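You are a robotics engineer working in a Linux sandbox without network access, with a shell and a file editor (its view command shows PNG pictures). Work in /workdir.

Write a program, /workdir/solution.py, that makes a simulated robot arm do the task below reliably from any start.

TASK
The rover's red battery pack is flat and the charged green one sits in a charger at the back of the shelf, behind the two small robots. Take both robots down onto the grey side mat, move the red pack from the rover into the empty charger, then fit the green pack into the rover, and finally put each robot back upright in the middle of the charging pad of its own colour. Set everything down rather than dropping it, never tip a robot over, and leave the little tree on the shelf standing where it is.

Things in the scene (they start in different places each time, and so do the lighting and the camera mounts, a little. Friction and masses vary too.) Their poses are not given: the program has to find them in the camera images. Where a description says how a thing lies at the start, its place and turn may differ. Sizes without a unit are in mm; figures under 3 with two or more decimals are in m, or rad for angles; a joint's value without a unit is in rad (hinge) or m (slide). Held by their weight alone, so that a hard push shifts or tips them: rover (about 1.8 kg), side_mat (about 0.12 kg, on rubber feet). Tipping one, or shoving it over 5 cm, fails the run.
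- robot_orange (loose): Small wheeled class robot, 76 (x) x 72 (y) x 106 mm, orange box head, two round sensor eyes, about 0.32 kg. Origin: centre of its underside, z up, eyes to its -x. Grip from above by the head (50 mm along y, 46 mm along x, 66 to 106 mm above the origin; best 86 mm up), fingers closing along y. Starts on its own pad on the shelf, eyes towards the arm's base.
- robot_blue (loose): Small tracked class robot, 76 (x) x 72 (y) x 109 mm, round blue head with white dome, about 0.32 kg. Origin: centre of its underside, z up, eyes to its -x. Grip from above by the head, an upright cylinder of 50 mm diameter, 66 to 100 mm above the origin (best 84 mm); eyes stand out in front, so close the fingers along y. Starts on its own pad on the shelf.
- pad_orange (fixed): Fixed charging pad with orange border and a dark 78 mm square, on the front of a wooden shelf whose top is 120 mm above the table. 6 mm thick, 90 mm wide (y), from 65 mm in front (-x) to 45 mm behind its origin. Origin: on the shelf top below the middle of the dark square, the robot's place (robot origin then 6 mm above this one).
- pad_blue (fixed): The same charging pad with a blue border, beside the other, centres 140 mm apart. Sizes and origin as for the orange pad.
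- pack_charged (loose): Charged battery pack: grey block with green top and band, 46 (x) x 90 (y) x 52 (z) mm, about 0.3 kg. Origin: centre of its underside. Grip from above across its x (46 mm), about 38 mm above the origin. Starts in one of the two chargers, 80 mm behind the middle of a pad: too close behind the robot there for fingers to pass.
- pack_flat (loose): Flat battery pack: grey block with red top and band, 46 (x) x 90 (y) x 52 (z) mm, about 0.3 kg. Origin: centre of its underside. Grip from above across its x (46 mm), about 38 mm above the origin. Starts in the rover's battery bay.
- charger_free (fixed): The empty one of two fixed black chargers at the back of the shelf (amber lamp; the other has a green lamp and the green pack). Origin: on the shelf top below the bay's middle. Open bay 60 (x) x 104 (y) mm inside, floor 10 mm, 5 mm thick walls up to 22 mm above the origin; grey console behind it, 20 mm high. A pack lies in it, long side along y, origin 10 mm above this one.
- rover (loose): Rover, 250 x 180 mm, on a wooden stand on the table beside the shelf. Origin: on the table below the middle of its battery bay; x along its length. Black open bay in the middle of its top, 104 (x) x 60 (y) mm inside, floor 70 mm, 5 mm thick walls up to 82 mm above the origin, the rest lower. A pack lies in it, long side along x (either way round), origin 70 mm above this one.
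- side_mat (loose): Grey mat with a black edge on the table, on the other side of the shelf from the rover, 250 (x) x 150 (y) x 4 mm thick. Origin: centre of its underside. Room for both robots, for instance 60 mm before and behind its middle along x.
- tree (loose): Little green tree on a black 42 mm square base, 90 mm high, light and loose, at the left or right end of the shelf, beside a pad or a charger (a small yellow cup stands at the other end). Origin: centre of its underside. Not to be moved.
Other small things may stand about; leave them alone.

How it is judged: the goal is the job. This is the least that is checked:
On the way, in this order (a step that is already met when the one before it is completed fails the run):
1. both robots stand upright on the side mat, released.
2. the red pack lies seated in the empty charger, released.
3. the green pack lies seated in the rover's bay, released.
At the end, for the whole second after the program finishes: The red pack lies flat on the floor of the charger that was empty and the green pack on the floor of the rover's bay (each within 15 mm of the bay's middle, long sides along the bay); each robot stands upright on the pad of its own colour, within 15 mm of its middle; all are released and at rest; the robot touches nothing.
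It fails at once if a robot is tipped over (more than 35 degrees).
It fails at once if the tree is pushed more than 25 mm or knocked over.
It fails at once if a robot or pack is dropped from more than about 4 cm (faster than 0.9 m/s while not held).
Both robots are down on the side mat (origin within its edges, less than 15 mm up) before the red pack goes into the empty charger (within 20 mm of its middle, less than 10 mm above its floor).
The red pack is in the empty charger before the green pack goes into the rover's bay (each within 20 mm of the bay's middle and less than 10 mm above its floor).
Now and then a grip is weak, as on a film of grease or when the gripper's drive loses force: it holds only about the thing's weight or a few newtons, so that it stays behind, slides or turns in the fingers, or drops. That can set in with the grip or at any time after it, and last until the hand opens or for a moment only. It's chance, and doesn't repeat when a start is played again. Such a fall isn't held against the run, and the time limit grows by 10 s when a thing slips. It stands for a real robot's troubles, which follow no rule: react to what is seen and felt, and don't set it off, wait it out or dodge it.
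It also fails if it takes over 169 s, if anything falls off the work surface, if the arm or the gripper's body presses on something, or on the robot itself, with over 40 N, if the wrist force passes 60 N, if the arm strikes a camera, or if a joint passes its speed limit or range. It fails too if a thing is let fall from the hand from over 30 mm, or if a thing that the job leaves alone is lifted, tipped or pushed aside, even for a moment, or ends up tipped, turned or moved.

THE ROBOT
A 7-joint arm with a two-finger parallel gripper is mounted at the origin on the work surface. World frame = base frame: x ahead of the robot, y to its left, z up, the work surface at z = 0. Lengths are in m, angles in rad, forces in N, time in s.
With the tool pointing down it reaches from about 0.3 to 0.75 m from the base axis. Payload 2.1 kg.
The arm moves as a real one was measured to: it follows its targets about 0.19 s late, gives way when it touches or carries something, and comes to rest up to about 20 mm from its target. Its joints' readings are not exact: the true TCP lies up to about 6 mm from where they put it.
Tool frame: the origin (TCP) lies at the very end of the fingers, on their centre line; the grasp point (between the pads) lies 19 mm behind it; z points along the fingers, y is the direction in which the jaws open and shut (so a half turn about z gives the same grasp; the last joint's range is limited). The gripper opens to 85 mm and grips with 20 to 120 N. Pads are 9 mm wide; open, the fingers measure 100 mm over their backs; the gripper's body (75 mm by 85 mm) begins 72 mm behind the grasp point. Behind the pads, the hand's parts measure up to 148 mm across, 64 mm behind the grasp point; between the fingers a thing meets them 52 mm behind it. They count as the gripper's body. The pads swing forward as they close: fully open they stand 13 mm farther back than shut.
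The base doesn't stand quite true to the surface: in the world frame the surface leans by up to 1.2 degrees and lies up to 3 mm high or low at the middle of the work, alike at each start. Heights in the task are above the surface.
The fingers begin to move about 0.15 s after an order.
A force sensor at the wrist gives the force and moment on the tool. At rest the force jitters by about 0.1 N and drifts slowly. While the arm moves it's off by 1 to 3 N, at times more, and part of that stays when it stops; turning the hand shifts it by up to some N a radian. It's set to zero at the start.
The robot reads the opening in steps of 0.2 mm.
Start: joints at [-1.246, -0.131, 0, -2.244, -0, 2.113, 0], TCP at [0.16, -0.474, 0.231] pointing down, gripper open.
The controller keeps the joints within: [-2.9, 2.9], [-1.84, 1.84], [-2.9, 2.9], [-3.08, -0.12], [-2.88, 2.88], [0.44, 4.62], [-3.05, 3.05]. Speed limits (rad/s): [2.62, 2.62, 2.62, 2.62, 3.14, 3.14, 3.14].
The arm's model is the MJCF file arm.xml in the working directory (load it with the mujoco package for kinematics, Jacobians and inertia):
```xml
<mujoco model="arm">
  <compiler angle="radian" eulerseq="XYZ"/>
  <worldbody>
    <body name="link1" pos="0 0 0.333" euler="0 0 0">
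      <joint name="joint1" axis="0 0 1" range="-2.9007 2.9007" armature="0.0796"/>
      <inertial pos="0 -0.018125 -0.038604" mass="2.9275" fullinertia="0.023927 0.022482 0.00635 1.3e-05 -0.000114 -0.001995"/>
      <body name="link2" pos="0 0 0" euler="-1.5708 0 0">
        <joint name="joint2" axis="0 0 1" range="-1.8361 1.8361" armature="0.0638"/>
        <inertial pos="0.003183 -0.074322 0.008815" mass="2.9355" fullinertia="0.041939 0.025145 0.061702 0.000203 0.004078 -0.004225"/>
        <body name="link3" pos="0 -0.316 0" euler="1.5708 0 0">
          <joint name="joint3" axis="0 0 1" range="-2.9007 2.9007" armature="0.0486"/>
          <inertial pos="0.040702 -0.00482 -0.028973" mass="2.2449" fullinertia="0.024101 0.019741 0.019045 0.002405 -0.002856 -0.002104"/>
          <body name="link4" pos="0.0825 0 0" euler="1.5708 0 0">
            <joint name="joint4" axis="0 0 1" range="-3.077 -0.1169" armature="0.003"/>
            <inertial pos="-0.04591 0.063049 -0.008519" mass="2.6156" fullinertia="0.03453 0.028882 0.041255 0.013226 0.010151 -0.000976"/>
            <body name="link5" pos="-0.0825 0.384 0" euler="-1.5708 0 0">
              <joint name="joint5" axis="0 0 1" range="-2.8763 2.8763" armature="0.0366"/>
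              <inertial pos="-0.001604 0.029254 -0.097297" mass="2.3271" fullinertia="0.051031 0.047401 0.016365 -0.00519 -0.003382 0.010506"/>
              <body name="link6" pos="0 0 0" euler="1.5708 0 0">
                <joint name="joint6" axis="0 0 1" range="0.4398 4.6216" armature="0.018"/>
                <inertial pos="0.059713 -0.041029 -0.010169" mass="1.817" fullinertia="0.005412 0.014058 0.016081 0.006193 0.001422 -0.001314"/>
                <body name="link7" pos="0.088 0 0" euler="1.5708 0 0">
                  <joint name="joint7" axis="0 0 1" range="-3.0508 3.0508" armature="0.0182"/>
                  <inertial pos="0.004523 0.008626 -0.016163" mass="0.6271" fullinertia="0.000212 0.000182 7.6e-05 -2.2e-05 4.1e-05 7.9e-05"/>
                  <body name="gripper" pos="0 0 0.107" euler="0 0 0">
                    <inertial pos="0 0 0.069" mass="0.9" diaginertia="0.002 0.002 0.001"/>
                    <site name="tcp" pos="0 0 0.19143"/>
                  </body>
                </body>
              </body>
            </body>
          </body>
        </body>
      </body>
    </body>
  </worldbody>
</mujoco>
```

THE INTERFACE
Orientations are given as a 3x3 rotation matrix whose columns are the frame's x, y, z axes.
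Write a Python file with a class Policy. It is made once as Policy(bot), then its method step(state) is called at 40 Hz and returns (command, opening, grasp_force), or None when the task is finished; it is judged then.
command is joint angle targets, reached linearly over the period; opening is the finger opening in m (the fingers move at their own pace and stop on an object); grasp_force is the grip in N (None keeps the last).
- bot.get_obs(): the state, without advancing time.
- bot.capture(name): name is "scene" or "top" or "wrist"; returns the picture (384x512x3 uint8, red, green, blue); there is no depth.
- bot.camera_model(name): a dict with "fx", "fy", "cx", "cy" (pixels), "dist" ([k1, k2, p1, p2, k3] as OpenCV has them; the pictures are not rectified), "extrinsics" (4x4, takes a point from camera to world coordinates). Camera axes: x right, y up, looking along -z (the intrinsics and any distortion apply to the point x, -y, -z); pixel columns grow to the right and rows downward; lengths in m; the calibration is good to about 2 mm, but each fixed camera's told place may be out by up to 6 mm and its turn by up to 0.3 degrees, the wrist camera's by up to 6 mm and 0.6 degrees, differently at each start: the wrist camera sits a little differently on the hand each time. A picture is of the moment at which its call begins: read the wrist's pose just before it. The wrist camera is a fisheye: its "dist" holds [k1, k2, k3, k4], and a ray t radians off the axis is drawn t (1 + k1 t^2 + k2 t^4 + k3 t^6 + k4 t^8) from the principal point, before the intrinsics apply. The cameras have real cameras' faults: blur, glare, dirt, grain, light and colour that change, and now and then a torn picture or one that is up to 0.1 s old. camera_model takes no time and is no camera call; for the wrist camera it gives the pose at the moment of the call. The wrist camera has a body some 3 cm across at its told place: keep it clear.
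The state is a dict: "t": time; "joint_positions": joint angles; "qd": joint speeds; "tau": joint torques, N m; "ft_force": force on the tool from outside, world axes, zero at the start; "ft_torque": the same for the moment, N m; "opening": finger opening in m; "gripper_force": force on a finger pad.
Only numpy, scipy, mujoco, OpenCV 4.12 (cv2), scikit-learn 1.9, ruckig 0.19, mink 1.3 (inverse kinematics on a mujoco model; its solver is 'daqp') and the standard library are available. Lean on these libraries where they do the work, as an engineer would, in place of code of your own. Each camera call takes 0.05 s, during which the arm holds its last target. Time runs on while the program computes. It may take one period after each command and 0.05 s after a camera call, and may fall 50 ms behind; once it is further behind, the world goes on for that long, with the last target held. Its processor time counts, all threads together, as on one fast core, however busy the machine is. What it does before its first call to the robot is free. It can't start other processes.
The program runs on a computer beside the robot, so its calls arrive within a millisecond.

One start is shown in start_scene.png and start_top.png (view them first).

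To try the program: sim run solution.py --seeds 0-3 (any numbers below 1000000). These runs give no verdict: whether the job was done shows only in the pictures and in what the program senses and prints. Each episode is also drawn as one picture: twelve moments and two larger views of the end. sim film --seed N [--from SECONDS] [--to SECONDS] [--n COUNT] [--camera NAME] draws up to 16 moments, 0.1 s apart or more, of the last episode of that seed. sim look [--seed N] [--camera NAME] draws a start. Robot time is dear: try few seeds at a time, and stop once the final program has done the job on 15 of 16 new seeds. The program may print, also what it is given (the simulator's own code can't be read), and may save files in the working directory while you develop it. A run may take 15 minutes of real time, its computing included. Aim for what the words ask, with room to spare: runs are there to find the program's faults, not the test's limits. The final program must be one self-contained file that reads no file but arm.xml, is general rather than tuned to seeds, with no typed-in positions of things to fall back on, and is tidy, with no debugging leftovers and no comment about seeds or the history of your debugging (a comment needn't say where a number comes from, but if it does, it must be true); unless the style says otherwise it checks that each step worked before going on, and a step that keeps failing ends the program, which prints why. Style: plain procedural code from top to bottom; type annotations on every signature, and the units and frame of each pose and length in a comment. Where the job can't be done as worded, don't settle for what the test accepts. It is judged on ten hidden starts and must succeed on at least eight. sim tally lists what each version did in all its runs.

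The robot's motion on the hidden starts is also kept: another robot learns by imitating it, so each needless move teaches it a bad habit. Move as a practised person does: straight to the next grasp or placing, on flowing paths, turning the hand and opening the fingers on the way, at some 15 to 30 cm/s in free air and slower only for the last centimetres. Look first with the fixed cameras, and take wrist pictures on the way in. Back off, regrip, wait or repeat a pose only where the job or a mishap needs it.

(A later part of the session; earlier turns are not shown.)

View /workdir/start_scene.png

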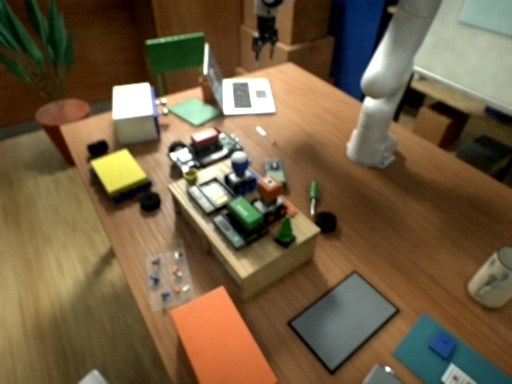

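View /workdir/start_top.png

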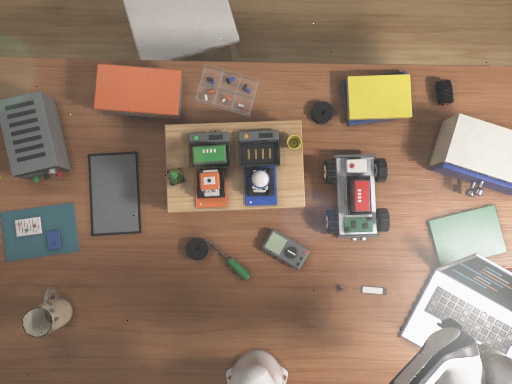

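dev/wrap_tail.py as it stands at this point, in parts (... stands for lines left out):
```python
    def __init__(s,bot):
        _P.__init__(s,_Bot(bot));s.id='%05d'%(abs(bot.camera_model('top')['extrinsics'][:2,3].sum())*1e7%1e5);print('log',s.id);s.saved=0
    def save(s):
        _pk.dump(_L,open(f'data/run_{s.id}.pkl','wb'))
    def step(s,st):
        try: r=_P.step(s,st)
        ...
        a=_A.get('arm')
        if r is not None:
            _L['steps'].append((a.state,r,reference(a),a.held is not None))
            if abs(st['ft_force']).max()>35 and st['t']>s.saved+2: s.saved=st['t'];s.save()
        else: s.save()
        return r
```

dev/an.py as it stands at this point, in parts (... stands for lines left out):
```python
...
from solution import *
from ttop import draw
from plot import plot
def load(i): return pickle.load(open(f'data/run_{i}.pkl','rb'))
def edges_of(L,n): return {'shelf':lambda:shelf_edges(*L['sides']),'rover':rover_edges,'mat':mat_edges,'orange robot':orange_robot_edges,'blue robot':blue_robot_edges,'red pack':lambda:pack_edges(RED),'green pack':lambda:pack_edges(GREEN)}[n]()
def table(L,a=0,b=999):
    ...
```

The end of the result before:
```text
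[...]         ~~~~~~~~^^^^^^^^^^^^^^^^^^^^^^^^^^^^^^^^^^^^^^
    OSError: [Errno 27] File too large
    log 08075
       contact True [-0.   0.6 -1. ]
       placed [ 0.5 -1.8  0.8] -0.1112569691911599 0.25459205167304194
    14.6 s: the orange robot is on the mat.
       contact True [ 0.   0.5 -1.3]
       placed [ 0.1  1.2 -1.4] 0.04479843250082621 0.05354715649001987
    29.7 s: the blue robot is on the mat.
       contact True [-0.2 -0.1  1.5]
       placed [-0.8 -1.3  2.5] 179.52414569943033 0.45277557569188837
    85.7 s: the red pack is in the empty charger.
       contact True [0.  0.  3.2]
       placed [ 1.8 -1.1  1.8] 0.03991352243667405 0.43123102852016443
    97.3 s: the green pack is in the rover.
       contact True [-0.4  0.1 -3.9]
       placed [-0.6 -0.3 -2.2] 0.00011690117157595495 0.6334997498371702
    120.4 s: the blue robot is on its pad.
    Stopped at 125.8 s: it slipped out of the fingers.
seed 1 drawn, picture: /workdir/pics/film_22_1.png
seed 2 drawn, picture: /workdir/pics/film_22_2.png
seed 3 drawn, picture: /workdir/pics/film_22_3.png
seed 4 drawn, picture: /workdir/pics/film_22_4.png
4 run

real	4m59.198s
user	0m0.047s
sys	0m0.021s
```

```bash
cd /workdir; ls -la data/run*; sim film --seed 4 --from 122.5 --to 125.8 --n 12 --camera wrist; python dev/an.py 75303 | tail -0
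```

View /workdir/pics/film_22_4.png

View /workdir/data/o.png

```text
-rw-r--r-- 1 agent agent 67108864 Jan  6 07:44 data/run_08075.pkl
-rw-r--r-- 1 agent agent 27878511 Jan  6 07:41 data/run_12790.pkl
-rw-r--r-- 1 agent agent 67108864 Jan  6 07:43 data/run_27753.pkl
-rw-r--r-- 1 agent agent 35754090 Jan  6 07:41 data/run_75303.pkl
picture: /workdir/pics/part_0_4.png
```

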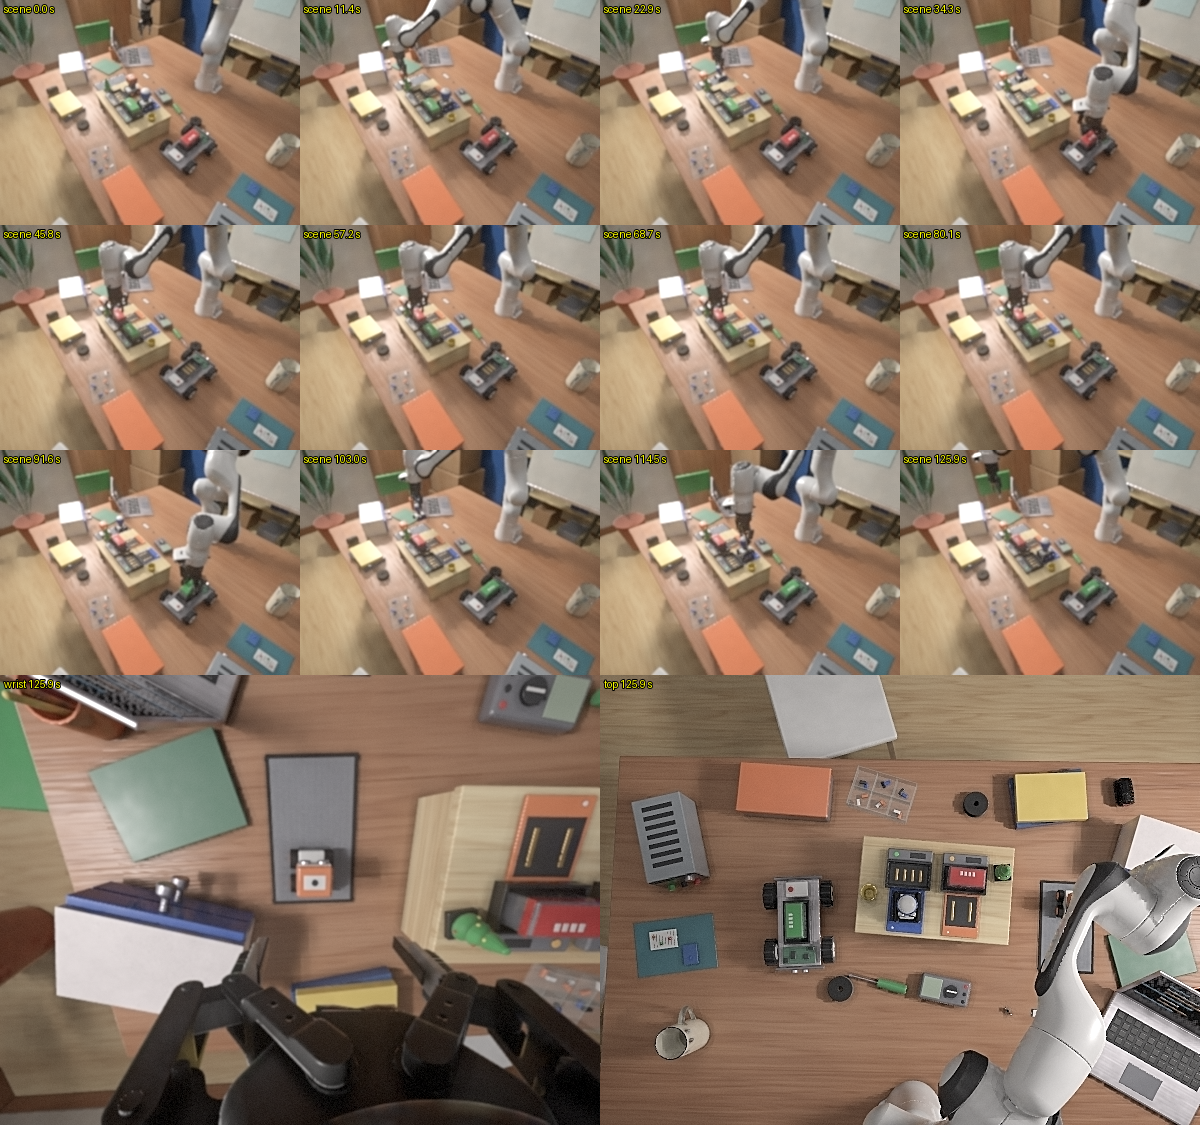

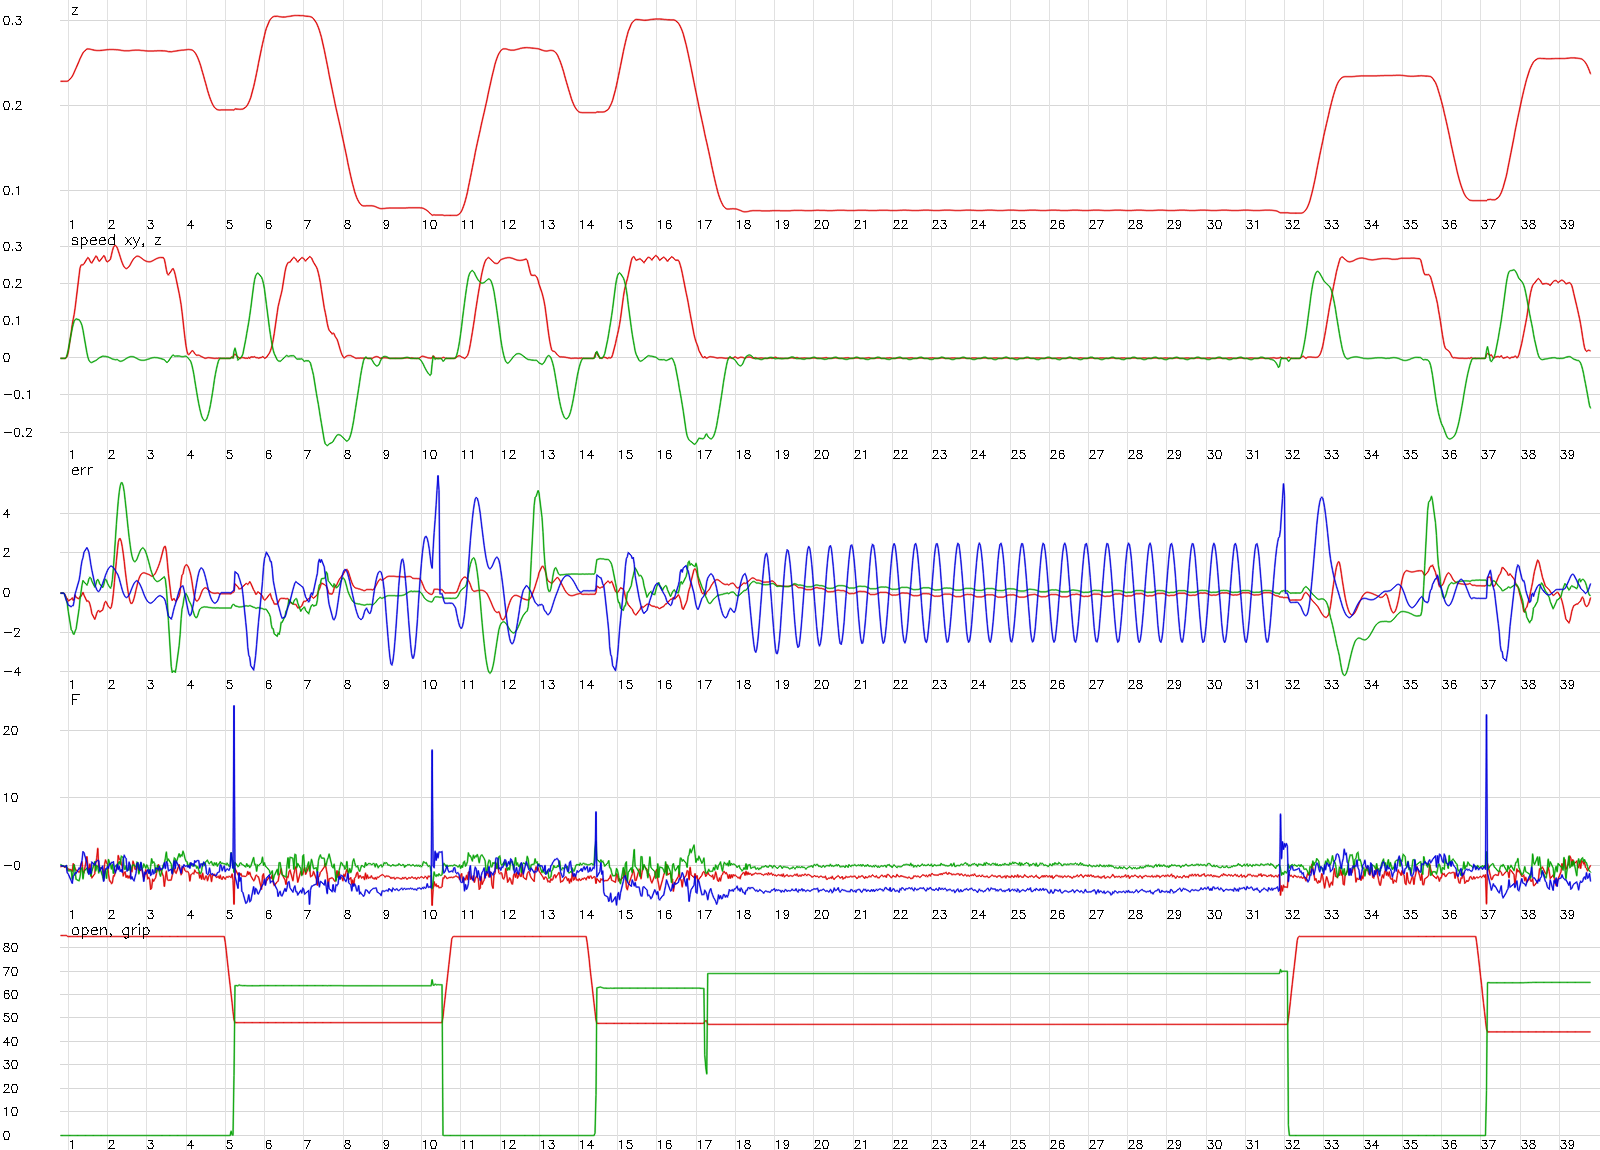

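```bash
cd /workdir; cat > dev/e2.py <<'E'
from ed import *
between('@dataclass\nclass Arm','def joint_rates','''@dataclass
class Motion:
    """A jerk-limited reference along some axes (m or rad, world)."""
    profile: ruckig.InputParameter  # its present state, target and limits
    trajectory: ruckig.Trajectory
    time: float = 0.0  # s along the trajectory


@dataclass
class Arm:
    """The arm's reference motion, and what it holds and last sensed."""
    bot: Any
    state: dict[str, Any]
    level: Motion  # the hand's x, y and yaw
    vertical: Motion  # the TCP's z
    joints: mink.Configuration  # joint angles of the reference
    history: deque  # recent (time s, joint angles rad) of the reference
    trim: Array  # N m, the integral term
    lens: dict[str, Any]  # of the wrist camera
    mount: Array  # the wrist camera's pose in the tool frame
    calibrated: bool = False  # whether the mount has been checked against the fingers
    pictured: float = 0.0  # s, when the last wrist picture was taken
    opening: float = OPEN  # m, as ordered
    touching: bool = False  # the integral term rests while the hand may be in contact
    held: Thing | None = None
    in_hand: Array = field(default_factory=lambda: np.eye(4))  # held thing's pose, tool frame


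def sensed_tool(state: dict[str, Any]) -> Array:
    """The tool's pose according to the joint readings."""
    READINGS.update(state["joint_positions"])
    return READINGS.get_transform_frame_to_world("tcp", "site").as_matrix()


def replan(motion: Motion) -> None:
    """Plan from the present state to the target, in a straight line where that is possible."""
    planner = ruckig.Ruckig(motion.profile.degrees_of_freedom)
    try:
        motion.profile.synchronization = ruckig.Synchronization.Phase
        planner.calculate(motion.profile, motion.trajectory)
    except ruckig.RuckigError:  # it cannot always synchronise very short moves
        motion.profile.synchronization = ruckig.Synchronization.No
        planner.calculate(motion.profile, motion.trajectory)
    motion.time = 0.0


def make_motion(position: list, speed: list, acceleration: list) -> Motion:
    """A motion that rests at position, with limits per axis (m or rad, and s)."""
    profile = ruckig.InputParameter(len(position))
    profile.current_position = profile.target_position = position
    profile.max_velocity, profile.max_acceleration = speed, acceleration
    profile.max_jerk = [5 * limit for limit in acceleration]
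    motion = Motion(profile, ruckig.Trajectory(len(position)))
    replan(motion)
    return motion


def level_motion(hand: Array, speed: float = CRUISE) -> Motion:
    """The level motion, at rest at a hand pose, with a speed limit (m/s) along x and y."""
    return make_motion([hand[0], hand[1], hand[3]], [speed, speed, TURN_RATE], [0.55, 0.55, 3.0])


def vertical_motion(z: float) -> Motion:
    """The vertical motion, at rest at z (m, world)."""
    return make_motion([z], [CLIMB], [0.65])


def steer(motion: Motion, target: list, arrival: float = 0.0) -> None:
    """Head for a target (m or rad, world); with an arrival speed, run on through it."""
    profile, speeds = motion.profile, [arrival] * len(target)
    if profile.target_position != target or profile.target_velocity != speeds:
        profile.target_position, profile.target_velocity = target, speeds
        replan(motion)


def time_left(motion: Motion) -> float:
    """Time (s) until the motion reaches its target."""
    return motion.trajectory.duration - motion.time


def head_for(arm: Arm, hand: Array) -> None:
    """Make the level motion run to a hand pose's x, y and yaw."""
    steer(arm.level, [hand[0], hand[1], hand[3]])


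def make_arm(bot: Any) -> Arm:
    """Start the reference where the arm stands."""
    state, lens = bot.get_obs(), bot.camera_model("wrist")
    tool, angles = sensed_tool(state), state["joint_positions"]
    return Arm(bot, state, level_motion(np.r_[tool[:3, 3], yaw_of(tool)]),
               vertical_motion(tool[2, 3]), mink.Configuration(MODEL, angles),
               deque([(state["t"] - PERIOD, angles)], maxlen=10), SAG.copy(), lens,
               np.linalg.inv(tool) @ lens["extrinsics"])


def reference(arm: Arm) -> Array:
    """The hand pose that the reference has reached."""
    x, y, yaw = arm.level.profile.current_position
    return np.array([x, y, arm.vertical.profile.current_position[0], yaw])


''')
rep('''    rates = [(arm.level.current_velocity, arm.vertical.current_velocity),
             (arm.level.current_acceleration, arm.vertical.current_acceleration)]''','''    level, vertical = arm.level.profile, arm.vertical.profile
    rates = [(level.current_velocity, vertical.current_velocity),
             (level.current_acceleration, vertical.current_acceleration)]''')
rep('''    for profile in (arm.level, arm.vertical):
        (profile.current_position, profile.current_velocity,
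         profile.current_acceleration) = trajectory_of(profile).at_time(elapsed)''','''    for motion in (arm.level, arm.vertical):
        motion.time += elapsed
        (motion.profile.current_position, motion.profile.current_velocity,
         motion.profile.current_acceleration) = motion.trajectory.at_time(motion.time)''')
between('''def head_for(arm: Arm, hand: Array) -> None:
    """Make the level motion run straight''','class Policy',r'''def settle(arm: Arm) -> Steps:
    """Let the present motion run to its end."""
    while max(time_left(arm.level), time_left(arm.vertical)) > -DELAY:
        yield from tick(arm)


def work_fingers(arm: Arm, opening: float) -> Steps:
    """Order an opening (m) and wait until the fingers are about there or stopped on something."""
    arm.opening, arm.touching = opening, True
    began, recent = arm.state["t"], deque(maxlen=4)
    while arm.state["t"] - began < 1.5:
        yield from tick(arm)
        recent.append(arm.state["opening"])
        stopped = arm.state["t"] - began > 0.4 and np.ptp(recent) < 0.0005
        squeezing = opening < recent[-1] and arm.state["gripper_force"] > 0.8 * GRIP_FORCE
        if stopped or squeezing or abs(recent[-1] - opening) < 0.015:
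            break
    arm.touching = False


# ---------------------------------------------------------------- looking with the wrist camera
# Spreads: how far the truth may lie from what is believed; m, m, m, rad, rad, rad, world axes.

FIXTURE = np.array([0.009, 0.009, 0.006, 0.008, 0.008, 0.02])
STANDING = np.array([0.004, 0.004, 0.001, 0.005, 0.005, 0.05])
MOUNT = np.array([0.003, 0.003, 0.004, 0.005, 0.005, 0.005])
PICTURE_GAP = 0.17  # s between wrist pictures


def loose_spread(thing: Thing) -> Array:
    """The spread for a thing that hangs in the hand or may not lie flat on its support."""
    return np.array([0.004, 0.004, 0.008, thing.lean, thing.lean, 0.05])


def take_view(arm: Arm) -> tuple[View, Array]:
    """A wrist picture and the tool's pose at that moment."""
    state = arm.bot.get_obs()
    tool, arm.pictured = sensed_tool(state), state["t"]
    return make_view(arm.bot.capture("wrist"), arm.lens, tool @ arm.mount, LOWEST_FREE_ROW), tool


def calibrate_mount(arm: Arm, pictures: list[Array]) -> None:
    """Correct the wrist camera's mount from where the open fingers show in its pictures."""
    view = make_view(np.mean(pictures, 0, dtype=np.float32), arm.lens, arm.mount)
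    edges = finger_edges()
    poses = np.concatenate([pose_grid(make_pose(0, 0, z), (0.008, 0.008), 0.001, np.zeros(1))
                            for z in np.arange(-0.008, 0.009, 0.002)])
    start = poses[np.argmax(agreement(view, edges[::3], poses))]
    fingers = refine(view, edges, start, np.eye(4), MOUNT)
    if agreement(view, edges, fingers[None])[0] > GOOD_FIT:
        arm.mount = np.linalg.inv(fingers) @ arm.mount
    else:
        print("The fingers do not show well; keeping the wrist camera's told place.")
    arm.calibrated = True


def in_the_way(arm: Arm, scene: Scene, tool: Array, of: Thing) -> list[Solid]:
    """What may hide a thing from the wrist camera, with the tool at that pose."""
    half = arm.state["opening"] / 2 / MM
    fingers = boxes((-8, half, -70, 6, half + 25, 0), (-8, -half - 25, -70, 6, -half, 0))
    return [(tool, fingers)] + [(tool @ arm.in_hand if thing is arm.held else thing.pose,
                                 thing.solids) for thing in all_things(scene) if thing is not of]


def see(arm: Arm, scene: Scene, view: View, tool: Array, thing: Thing, prior: Array,
        spread: Array) -> Array | None:
    """The thing's pose in a wrist picture, or None if it does not show near the prior pose."""
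    pose, score = fit(view, thing.edges, prior, spread, in_the_way(arm, scene, tool, thing))
    return pose if score > GOOD_FIT else None


def see_standing(arm: Arm, scene: Scene, thing: Thing,
                 spread: Array) -> tuple[Array | None, Array | None]:
    """Picture the thing's support and the thing on it; their poses, None for what does not show."""
    view, tool = take_view(arm)
    base = thing.support and see(arm, scene, view, tool, thing.support, thing.support.pose, FIXTURE)
    if base is None:
        return None, see(arm, scene, view, tool, thing, thing.pose, loose_spread(thing))
    prior = base @ np.linalg.inv(thing.support.pose) @ thing.pose
    return base, see(arm, scene, view, tool, thing, prior, spread)


def shift_support(scene: Scene, support: Thing, pose: Array) -> None:
    """Give a support a better pose, and with it all that stands on it."""
    for thing in all_things(scene):
        if thing.support is support:
            thing.pose = pose @ np.linalg.inv(support.pose) @ thing.pose
    support.pose = pose


def track_held(arm: Arm, scene: Scene, view: View, tool: Array) -> None:
    """Update where the held thing sits between the fingers; it may have slid down."""
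    slid = np.array([nudge(tool @ arm.in_hand, np.array([0, 0, -drop, 0, 0, 0]))
                     for drop in np.arange(0, 0.036, 0.004)])
    prior = slid[np.argmax(agreement(view, arm.held.edges, slid))]
    pose = see(arm, scene, view, tool, arm.held, prior, loose_spread(arm.held))
    if pose is not None:
        arm.in_hand = np.linalg.inv(tool) @ pose


def agrees(sightings: list[Array], point: Array) -> bool:
    """Note a sighted point (m, world); say whether an earlier sighting bears it out.

    One picture alone may be torn or old.
    """
    borne_out = any(np.linalg.norm((point - earlier) * [1, 1, 0.6]) < 0.0025
                    for earlier in sightings)
    sightings.append(point)
    return borne_out


def ground_height(scene: Scene, points: Array) -> Array:
    """Roughly how high (m, world) a thing would lie at each (x, y) of points (m, world)."""
    heights = np.full(len(points), scene.mat.pose[2, 3])
    for thing, (low, high), floor in ((scene.rover, ROVER_BODY[0], ROVER_FLOOR - 0.01),
                                      (scene.shelf, scene.shelf.solids[0], PAD_TOP)):
        local = (points - thing.pose[:2, 3]) @ thing.pose[:2, :2]
        heights[np.all((local > low[:2]) & (local < high[:2]), 1)] = thing.pose[2, 3] + floor
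    return heights


def search_below(arm: Arm, scene: Scene, thing: Thing) -> Array | None:
    """The pose of a thing that lies top up, turned any way, somewhere below the hand."""
    view, tool = take_view(arm)
    grid = pose_grid(make_pose(*tool[:3, 3], yaw_of(thing.pose)), (0.16, 0.2), 0.003, np.zeros(1))
    grid[:, 2, 3] = ground_height(scene, grid[:, :2, 3])
    poses = most_coloured(view, grid, thing.height, thing.colour, 700)
    raised = poses.copy()
    raised[:, 2, 3] += 0.015
    poses = turned(np.concatenate([poses, raised]), np.radians(np.arange(-90, 90, 10)))
    solids, spread = in_the_way(arm, scene, tool, thing), loose_spread(thing) * [1, 1, 1, 1, 1, 2]
    pose, _ = search(view, thing.edges, poses, spread, solids)
    pose, score = search(view, thing.edges, turned(pose[None], thing.look_alike), spread, solids)
    print('   search', score, pose[:3, 3] * 1e3, np.degrees([yaw_of(pose), tilt_of(pose)]))
    return pose if score > SURE_FIT else None


# ---------------------------------------------------------------- paths

HAND_RADIUS = 0.075  # m, level reach of the hand and its load around the TCP
MARGIN = 0.025  # m kept above whatever the path crosses
STEEPNESS = 6.0  # m of rise per m of level travel when leaving or nearing a place
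HOVER = 0.03  # m above the last obstacle at which the hand waits if it is not yet lined up
LINE_UP_TIME = 0.15  # s of level motion that may remain when the hand passes that height


class Mishap(Exception):
    """One try at moving a thing went wrong; the message says how."""


def underside(thing: Thing, pose: Array) -> float:
    """The height (m) of the thing's lowest corner, in the frame that its pose is given in."""
    low, high = thing.solids[0]
    return float(pose[2, 3] + np.minimum(pose[2, :3] * low, pose[2, :3] * high).sum())


def hang(arm: Arm) -> float:
    """How far (m) the held thing reaches below the TCP."""
    return -underside(arm.held, tool_pose(np.zeros(4)) @ arm.in_hand) if arm.held else 0.0


def skyline(arm: Arm, scene: Scene, path: Array) -> Array:
    """The lowest safe TCP height (m, world) at each (x, y) of a path (m, world)."""
    solids = [(scene.shelf.pose, ON_THE_SHELF), (scene.rover.pose, ROVER_BODY)]
    solids += [(thing.pose, thing.solids) for thing in all_things(scene) if thing is not arm.held]
    tops = np.full(len(path), scene.mat.pose[2, 3] + CLUTTER_HEIGHT)
    for pose, corners in solids:
        local = (path - pose[:2, 3]) @ upright(pose)[:2, :2]
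        for low, high in corners:
            near = np.linalg.norm(local - np.clip(local, low[:2], high[:2]), axis=1) < HAND_RADIUS
            tops = np.maximum(tops, near * (pose[2, 3] + high[2]))
    return tops + MARGIN + hang(arm)


def passing_times(motion: Motion, heights: Array) -> Array:
    """When (s from now) a vertical motion passes each of the heights (m, world)."""
    times = np.linspace(0, max(time_left(motion), 0), 40)
    passed = np.array([motion.trajectory.at_time(motion.time + t)[0][0] for t in times])
    order = np.argsort(passed, kind="stable")
    return np.interp(heights, passed[order], times[order])


def start_arch(arm: Arm, scene: Scene, goal: Array) -> tuple[float, float]:
    """Start up an arch over the skyline to a hand pose; up, across and down overlap.

    Returns when (s from now) to start across and when to start down.
    """
    start = reference(arm)
    way = np.abs(goal[:2] - start[:2]) + 1e-6
    across = level_motion(start, CRUISE * way.max() / np.linalg.norm(way))
    arm.level.profile.max_velocity = across.profile.max_velocity
    steer(across, [goal[0], goal[1], goal[3]])
    times = np.linspace(0, time_left(across), 60)
    path = np.array([across.trajectory.at_time(t)[0][:2] for t in times])
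    needed = skyline(arm, scene, path)
    for end in (start, goal):
        needed = np.minimum(needed, end[2] + STEEPNESS * np.linalg.norm(path - end[:2], axis=1))
    top = max(needed.max(), start[2], goal[2] + min(0.02, 0.2 * way.max()))
    steer(arm.vertical, [top])
    down = vertical_motion(top)
    steer(down, [goal[2]])
    go = np.max(passing_times(arm.vertical, needed) - times, where=needed > start[2] + MM, initial=0)
    sink = np.max(times - passing_times(down, needed), where=needed > goal[2] + MM,
                  initial=times[-1] - time_left(down))
    return go, go + sink


def check_grip(arm: Arm) -> None:
    """Notice when the held thing has left the fingers."""
    if arm.held and arm.state["opening"] < arm.held.grip_width - 0.008:
        raise Mishap("it slipped out of the fingers")


def approach(arm: Arm, scene: Scene, aim: Callable[[], Array], hover: float,
             look: Callable[[bool], bool]) -> Steps:
    """Arch over and down towards the hand pose aim(), as far as hover m above it.

    look(near) is called now and then on the way and says whether the aim is confirmed. The hand
    runs on downwards if it is, and else waits there a while. Returns whether it was confirmed.
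    """
    go, sink = np.add(start_arch(arm, scene, aim() + [0, 0, hover, 0]), arm.state["t"])
    confirmed, give_up = False, sink + 3.5
    while True:
        now, goal = arm.state["t"], aim()
        above = max(reference(arm)[2] - goal[2] - hover, 0)
        if now >= go:
            head_for(arm, goal)
        lined_up = (now >= max(go, sink) and (confirmed or now > give_up)
                    and time_left(arm.level) < LINE_UP_TIME + above / CLIMB)
        if lined_up and above < 0.01:
            return confirmed
        if now >= sink:
            steer(arm.vertical, [goal[2] + (0.015 if lined_up else hover)])
        picture_due = now - arm.pictured > PICTURE_GAP and not (confirmed and now > give_up)
        yield from tick(arm, PERIOD if picture_due else 0.0)
        check_grip(arm)
        if picture_due:
            off = reference(arm) - goal
            confirmed |= look(np.linalg.norm(off[:2]) < 0.13 and abs(off[3]) < 0.7)


def lower(arm: Arm, z: float, feel: bool) -> Steps:
    """Sink to z (m, world), or if feel is set, creep on through z to set the held thing down.

    Stops when the force rises or the hand lags, and returns whether it did.
    """
    felt = deque([arm.state["ft_force"][2]], maxlen=16)
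    firmness = WEIGHT + (0.5 if feel else 4.0)  # N
    steer(arm.vertical, [z + 0.006 if feel else z], -CREEP if feel else 0.0)
    while reference(arm)[2] > z - 0.015 if feel else time_left(arm.vertical) > 2 * PERIOD:
        arm.touching = feel and time_left(arm.vertical) < 0
        yield from tick(arm)
        check_grip(arm)
        felt.append(arm.state["ft_force"][2])
        height = sensed_tool(arm.state)[2, 3]
        lag = height - reference(arm)[2] + DELAY * arm.vertical.profile.current_velocity[0]
        creeping = time_left(arm.vertical) < 0.2
        if min(felt[-1], felt[-2]) - np.median(felt) > firmness + 2 * (not creeping) or lag > 0.012:
            arm.vertical, arm.touching = vertical_motion(height), False
            return True
    arm.touching = False
    if feel:
        arm.vertical = vertical_motion(reference(arm)[2])
    return False


# ---------------------------------------------------------------- picking and placing

TRIES = 4


@dataclass
class Place:
    """Where a thing is to go."""
    name: str
    support: Thing
    pose: Array  # of the thing, in the support's frame
    tolerance: float  # m, level distance within which it counts as well placed
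    hand_yaw: float  # rad, world; the hand's yaw there, roughly


def pick(arm: Arm, scene: Scene, thing: Thing, hand_yaw: float) -> Steps:
    """Go to the thing, looking at it on the way in, and grip it with the hand near hand_yaw."""
    sightings, finger_pictures = [], []

    def aim() -> Array:
        """The hand pose for the grip."""
        x, y, z = transform(thing.pose, np.array([0, 0, thing.grip_height]))
        return np.array([x, y, z - GRASP_POINT, nearest_turn(yaw_of(thing.pose), hand_yaw, np.pi)])

    def look(near: bool) -> bool:
        """Picture the fingers at first, and the thing when near."""
        if not arm.calibrated:
            arm.pictured = arm.state["t"]
            finger_pictures.append(arm.bot.capture("wrist"))
            if len(finger_pictures) == 6:
                calibrate_mount(arm, finger_pictures)
            return False
        base, pose = see_standing(arm, scene, thing, STANDING) if near else (None, None)
        if pose is None or not agrees(sightings, pose[:3, 3]):
            return False
        if base is not None:
            shift_support(scene, thing.support, base)
        thing.pose = pose
        return True

    hover = thing.height - thing.grip_height + GRASP_POINT + HOVER
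    if not (yield from approach(arm, scene, aim, hover, look)):
        raise Mishap("it is not where it was thought to be")
    if (yield from lower(arm, aim()[2], feel=False)):
        raise Mishap("the fingers met something on the way down")
    yield from work_fingers(arm, 0.0)
    if abs(arm.state["opening"] - thing.grip_width) > 0.006:
        raise Mishap("the fingers did not close on it squarely")
    if arm.state["gripper_force"] < 0.3 * GRIP_FORCE:
        raise Mishap("the grip is too weak")
    gripped = make_pose(*aim()[:2], aim()[2] + GRASP_POINT - thing.grip_height, yaw_of(thing.pose))
    arm.held, arm.in_hand = thing, np.linalg.inv(sensed_tool(arm.state)) @ gripped


def carry(arm: Arm, scene: Scene, place: Place) -> Steps:
    """Carry the held thing to its place and lower it until it stands there."""
    thing, gripped_at, gripped_hang = arm.held, reference(arm), hang(arm)
    sightings = []

    def aim() -> Array:
        """The hand pose that puts the thing, as it now sits in the hand, in its place."""
        target = place.support.pose @ place.pose
        held = tool_pose(np.zeros(4)) @ arm.in_hand
        yaw = nearest_turn(yaw_of(target) - yaw_of(held), place.hand_yaw, thing.symmetry)
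        x, y, _ = target[:3, 3] - transform(make_pose(0, 0, 0, yaw), held[:3, 3])
        return np.array([x, y, target[2, 3] + hang(arm), yaw])

    def look(near: bool) -> bool:
        """Watch the thing in the hand, and when near, the place too."""
        view, tool = take_view(arm)
        track_held(arm, scene, view, tool)
        if hang(arm) > gripped_hang + 0.012 and np.hypot(*(reference(arm) - gripped_at)[:2]) < 0.002:
            head_for(arm, gripped_at)
            raise Mishap("it slides in the fingers")
        if not near:
            return False
        base = see(arm, scene, view, tool, place.support, place.support.pose, FIXTURE)
        if base is None or not agrees(sightings, (base @ place.pose)[:3, 3]):
            return False
        shift_support(scene, place.support, base)
        return True

    def height_error() -> float:
        """How far (m) the thing is above the floor of its place."""
        return sensed_tool(arm.state)[2, 3] - aim()[2]

    for _ in range(TRIES):
        sightings.clear()
        if not (yield from approach(arm, scene, aim, HOVER + 0.012, look)):
            print(f"The {place.support.name} does not show well; going by the last look at it.")
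        touched = yield from lower(arm, aim()[2], feel=True)
        print('   contact', touched, (sensed_tool(arm.state)[:3, 3] - aim()[:3]) * 1e3)
        if touched and height_error() > 0.007:
            track_held(arm, scene, *take_view(arm))
        if touched and height_error() < 0.007:
            return
        print(f"The {thing.name} did not come down on the floor of its place; lining up again.")
    raise JobFailed(f"the {thing.name} will not sit down {place.name}")


def let_go(arm: Arm, scene: Scene, place: Place) -> Steps:
    """Open the fingers, rise clear, and see on the way that the thing stands well in its place."""
    thing = arm.held
    local = np.linalg.inv(place.support.pose) @ sensed_tool(arm.state) @ arm.in_hand
    thing.pose = place.support.pose @ make_pose(*local[:2, 3], place.pose[2, 3], yaw_of(local))
    thing.support, arm.held = place.support, None
    yield from work_fingers(arm, OPEN)
    steer(arm.vertical, [thing.pose[2, 3] + thing.height + HOVER])
    for _ in range(5):
        while arm.state["t"] - arm.pictured < PICTURE_GAP:
            yield from tick(arm)
        yield from tick(arm, PERIOD)
        if seen_in_place(arm, scene, thing, place):
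            return
    raise Mishap("it is not seen standing well in its place")


def seen_in_place(arm: Arm, scene: Scene, thing: Thing, place: Place) -> bool:
    """Whether a new wrist picture shows the thing upright and square in its place."""
    base, pose = see_standing(arm, scene, thing, loose_spread(thing) * [1, 1, 0.3, 1, 1, 1])
    if pose is None:
        return False
    local = np.linalg.inv(place.support.pose if base is None else base) @ pose
    off = np.linalg.inv(place.pose) @ local
    print('   placed', off[:3, 3] * 1e3, np.degrees([yaw_of(off), tilt_of(off)]))
    if (np.linalg.norm(off[:2, 3]) > place.tolerance or off[2, 3] > 0.008 or tilt_of(off) > 0.09
            or abs(nearest_turn(yaw_of(off), 0, thing.symmetry)) > 0.2):
        return False
    thing.pose = place.support.pose @ make_pose(*local[:2, 3], place.pose[2, 3], yaw_of(local))
    return True


def recover(arm: Arm, scene: Scene, thing: Thing) -> Steps:
    """After a mishap, set down what is still held, open the hand and find the thing again."""
    here = reference(arm)
    head_for(arm, here)
    if arm.held:
        try:
            check_grip(arm)
            yield from lower(arm, underside(thing, thing.pose) + hang(arm), feel=True)
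        except Mishap:
            pass
    arm.held, arm.touching = None, False
    steer(arm.vertical, [reference(arm)[2]])
    yield from work_fingers(arm, OPEN)
    height = max(reference(arm)[2], ground_height(scene, here[None, :2])[0] + thing.height + HOVER)
    for rise in (0.0, 0.06, 0.14):
        steer(arm.vertical, [height + rise])
        yield from settle(arm)
        base, pose = see_standing(arm, scene, thing, STANDING)
        if base is not None and pose is not None:
            shift_support(scene, thing.support, base)
            thing.pose = pose
            return
        pose = search_below(arm, scene, thing)
        if pose is not None:
            thing.pose, thing.support = pose, None
            return
    raise JobFailed(f"cannot find the {thing.name} lying top up")


def move(arm: Arm, scene: Scene, thing: Thing, hand_yaw: float, place: Place) -> Steps:
    """Bring a thing to its place, gripping it with the hand near hand_yaw (rad, world)."""
    for _ in range(TRIES):
        try:
            yield from pick(arm, scene, thing, hand_yaw)
            yield from carry(arm, scene, place)
            yield from let_go(arm, scene, place)
            break
        except Mishap as mishap:
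            print(f"{arm.state['t']:.1f} s: trouble with the {thing.name}: {mishap}.")
        yield from recover(arm, scene, thing)
        hand_yaw = reference(arm)[3]
        if seen_in_place(arm, scene, thing, place):
            thing.support = place.support
            break
    else:
        raise JobFailed(f"the {thing.name} is still not {place.name} after {TRIES} tries")
    print(f"{arm.state['t']:.1f} s: the {thing.name} is {place.name}.")


# ---------------------------------------------------------------- the job

def look_from_above(bot: Any) -> Scene:
    """Find everything in the median of three top pictures."""
    lens = bot.camera_model("top")
    picture = np.median([bot.capture("top") for _ in range(3)], 0)
    return find_scene(make_view(picture, lens, lens["extrinsics"], blur=0.6))


def swap_battery(bot: Any) -> Steps:
    """The whole job, in order."""
    scene = look_from_above(bot)
    arm = make_arm(bot)
    shelf, rover, mat = scene.shelf, scene.rover, scene.mat
    ahead = yaw_of(shelf.pose)  # rad, world
    sides = {scene.orange: scene.orange_side, scene.blue: -scene.orange_side}
    near, far = sorted(sides, key=lambda robot: sides[robot] != scene.mat_side)

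    # The robot nearer the mat leaves first and returns last, so that neither passes over the other.
    for robot, x in ((near, MAT_SPOT_X), (far, -MAT_SPOT_X)):
        spot = Place("on the mat", mat, make_pose(x, 0, MAT_TOP), 0.02, ahead)
        yield from move(arm, scene, robot, ahead, spot)

    # Over the chargers the hand is turned so that its camera is towards the shelf's middle.
    across = ahead + scene.free_side * np.pi / 2  # rad, world
    bay = make_pose(CHARGER_X, scene.free_side * PAD_Y, CHARGER_FLOOR, np.pi / 2)
    yield from move(arm, scene, scene.red, ahead,
                    Place("in the empty charger", shelf, bay, 0.011, across))
    yield from move(arm, scene, scene.green, across,
                    Place("in the rover", rover, make_pose(0, 0, ROVER_FLOOR), 0.011, ahead))

    for robot in (far, near):
        pad = Place("on its pad", shelf, make_pose(0, sides[robot] * PAD_Y, PAD_TOP), 0.009, ahead)
        yield from move(arm, scene, robot, ahead, pad)
    yield from settle(arm)


''')
rep('''    symmetry: float = 2 * np.pi  # rad; a turn about z after which it fits its place again
''','''    symmetry: float = 2 * np.pi  # rad; a turn about z after which it fits its place again
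    look_alike: tuple = (0.0,)  # rad; turns about z that are told apart only by small details
    colour: Array = field(default_factory=LIGHT.copy)  # what the middle of its top has most of
    lean: float = 0.0  # rad, the tilt to allow for when fitting it
''')
between('def make_robot','# -----','''def make_robot(name: str, edges: Array, colour: Array, grip_height: float) -> Thing:
    """A small robot, gripped by the head grip_height m above its underside."""
    solids = boxes((-38, -36, 0, 38, 36, 45), (-30, -26, 45, 26, 26, 107))
    return Thing(name, edges, solids, grip_height=grip_height, grip_width=0.050, height=0.109,
                 look_alike=(0.0, np.pi), colour=colour, lean=0.006)


def make_pack(name: str, colour: Array) -> Thing:
    """A battery pack with a top of that colour."""
    return Thing(name, pack_edges(colour), boxes((-46, -24, 0, 46, 24, 52)), grip_height=0.038,
                 grip_width=0.046, height=0.052, symmetry=np.pi, look_alike=(0.0, np.pi),
                 colour=colour, lean=0.04)


''')
rep('orange_robot_edges(), 0.086','orange_robot_edges(), ORANGE, 0.086')
rep('blue_robot_edges(), 0.084','blue_robot_edges(), STEEL, 0.084')
rep('''GOOD_FIT = 0.35  # agreement from which a thing counts as seen
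''','''GOOD_FIT = 0.35  # agreement from which a thing counts as seen where it was expected
SURE_FIT = 0.5  # the same, for a thing that was searched for
ON_THE_SHELF = boxes((-75, 145, 0, 175, 195, 90), (-75, -195, 0, 175, -145, 90),  # tree or cup
                     (45, -127, 0, 143, 127, 22))  # chargers; all in the shelf frame
ROVER_BODY = boxes((-125, -90, 0, 125, 90, 85))  # rover frame
CLUTTER_HEIGHT = 0.05  # m above the table, allowed for the small things lying about
''')
save()
E
python dev/e2.py; rm data/run_08075.pkl data/run_27753.pkl
python - <<'E'
s=open('dev/wrap_tail.py').read()
s=s.replace("        _pk.dump(_L,open(f'data/run_{s.id}.pkl','wb'))","""        b=_pk.dumps(_L)
        for i in range(0,len(b),60000000): open(f'data/run_{s.id}.{i//60000000}','wb').write(b[i:i+60000000])""").replace("            if abs(st['ft_force']).max()>35 and st['t']>s.saved+2: s.saved=st['t'];s.save()\n","")
open('dev/wrap_tail.py','w').write(s)
s=open('dev/an.py').read()
s=s.replace("return pickle.load(open(f'data/run_{i}.pkl','rb'))","import glob;return pickle.loads(b''.join(open(f,'rb').read() for f in sorted(glob.glob(f'data/run_{i}.*'))))")
open('dev/an.py','w').write(s)
E
cat > dev/t.py <<'E'
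from an import *
L=load(75303);F=[f for f in L['fits'] if 'blue' in f['name']];out=[]
for f in [F[0],F[2],[f for f in F if f['held']][-3],F[-1]]:
    o,im,m=L['pics'][f['pic']];v=make_view(im,m,f['camera'],blur=.3);print(transform(np.linalg.inv(f['pose']),f['camera'][:3,3])*1e3);r=[]
    for z in (.04,.095):
        X,Y=np.meshgrid(np.arange(-70,50,.25),np.arange(-50,50,.25),indexing='ij')
        I=sample(v.image,project(v,transform(upright(f['pose']),np.stack([X*MM,Y*MM,X*0+z],-1))))[...,::-1].astype(np.uint8).copy()
        for x in range(-70,50,10):
            cv2.putText(I,str(x),(0,(x+70)*4+4),0,.35,(0,255,255))
            for y in range(-40,50,10): cv2.circle(I,((y+50)*4,(x+70)*4),1,(0,255,255) if y else (0,0,255),-1)
        r.append(I)
    out.append(np.vstack(r))
cv2.imwrite('data/o.png',np.hstack(out))
E
python dev/t.py; df -h . | tail -1
```

View /workdir/data/o.png

```text
[-55.3 106.9 308.9]
[-65.5  12.  306.9]
[-79.2 -22.7 238.2]
[-78.7 -22.2 242. ]
/dev/vda        252G  2.4G   79G   3% /
```

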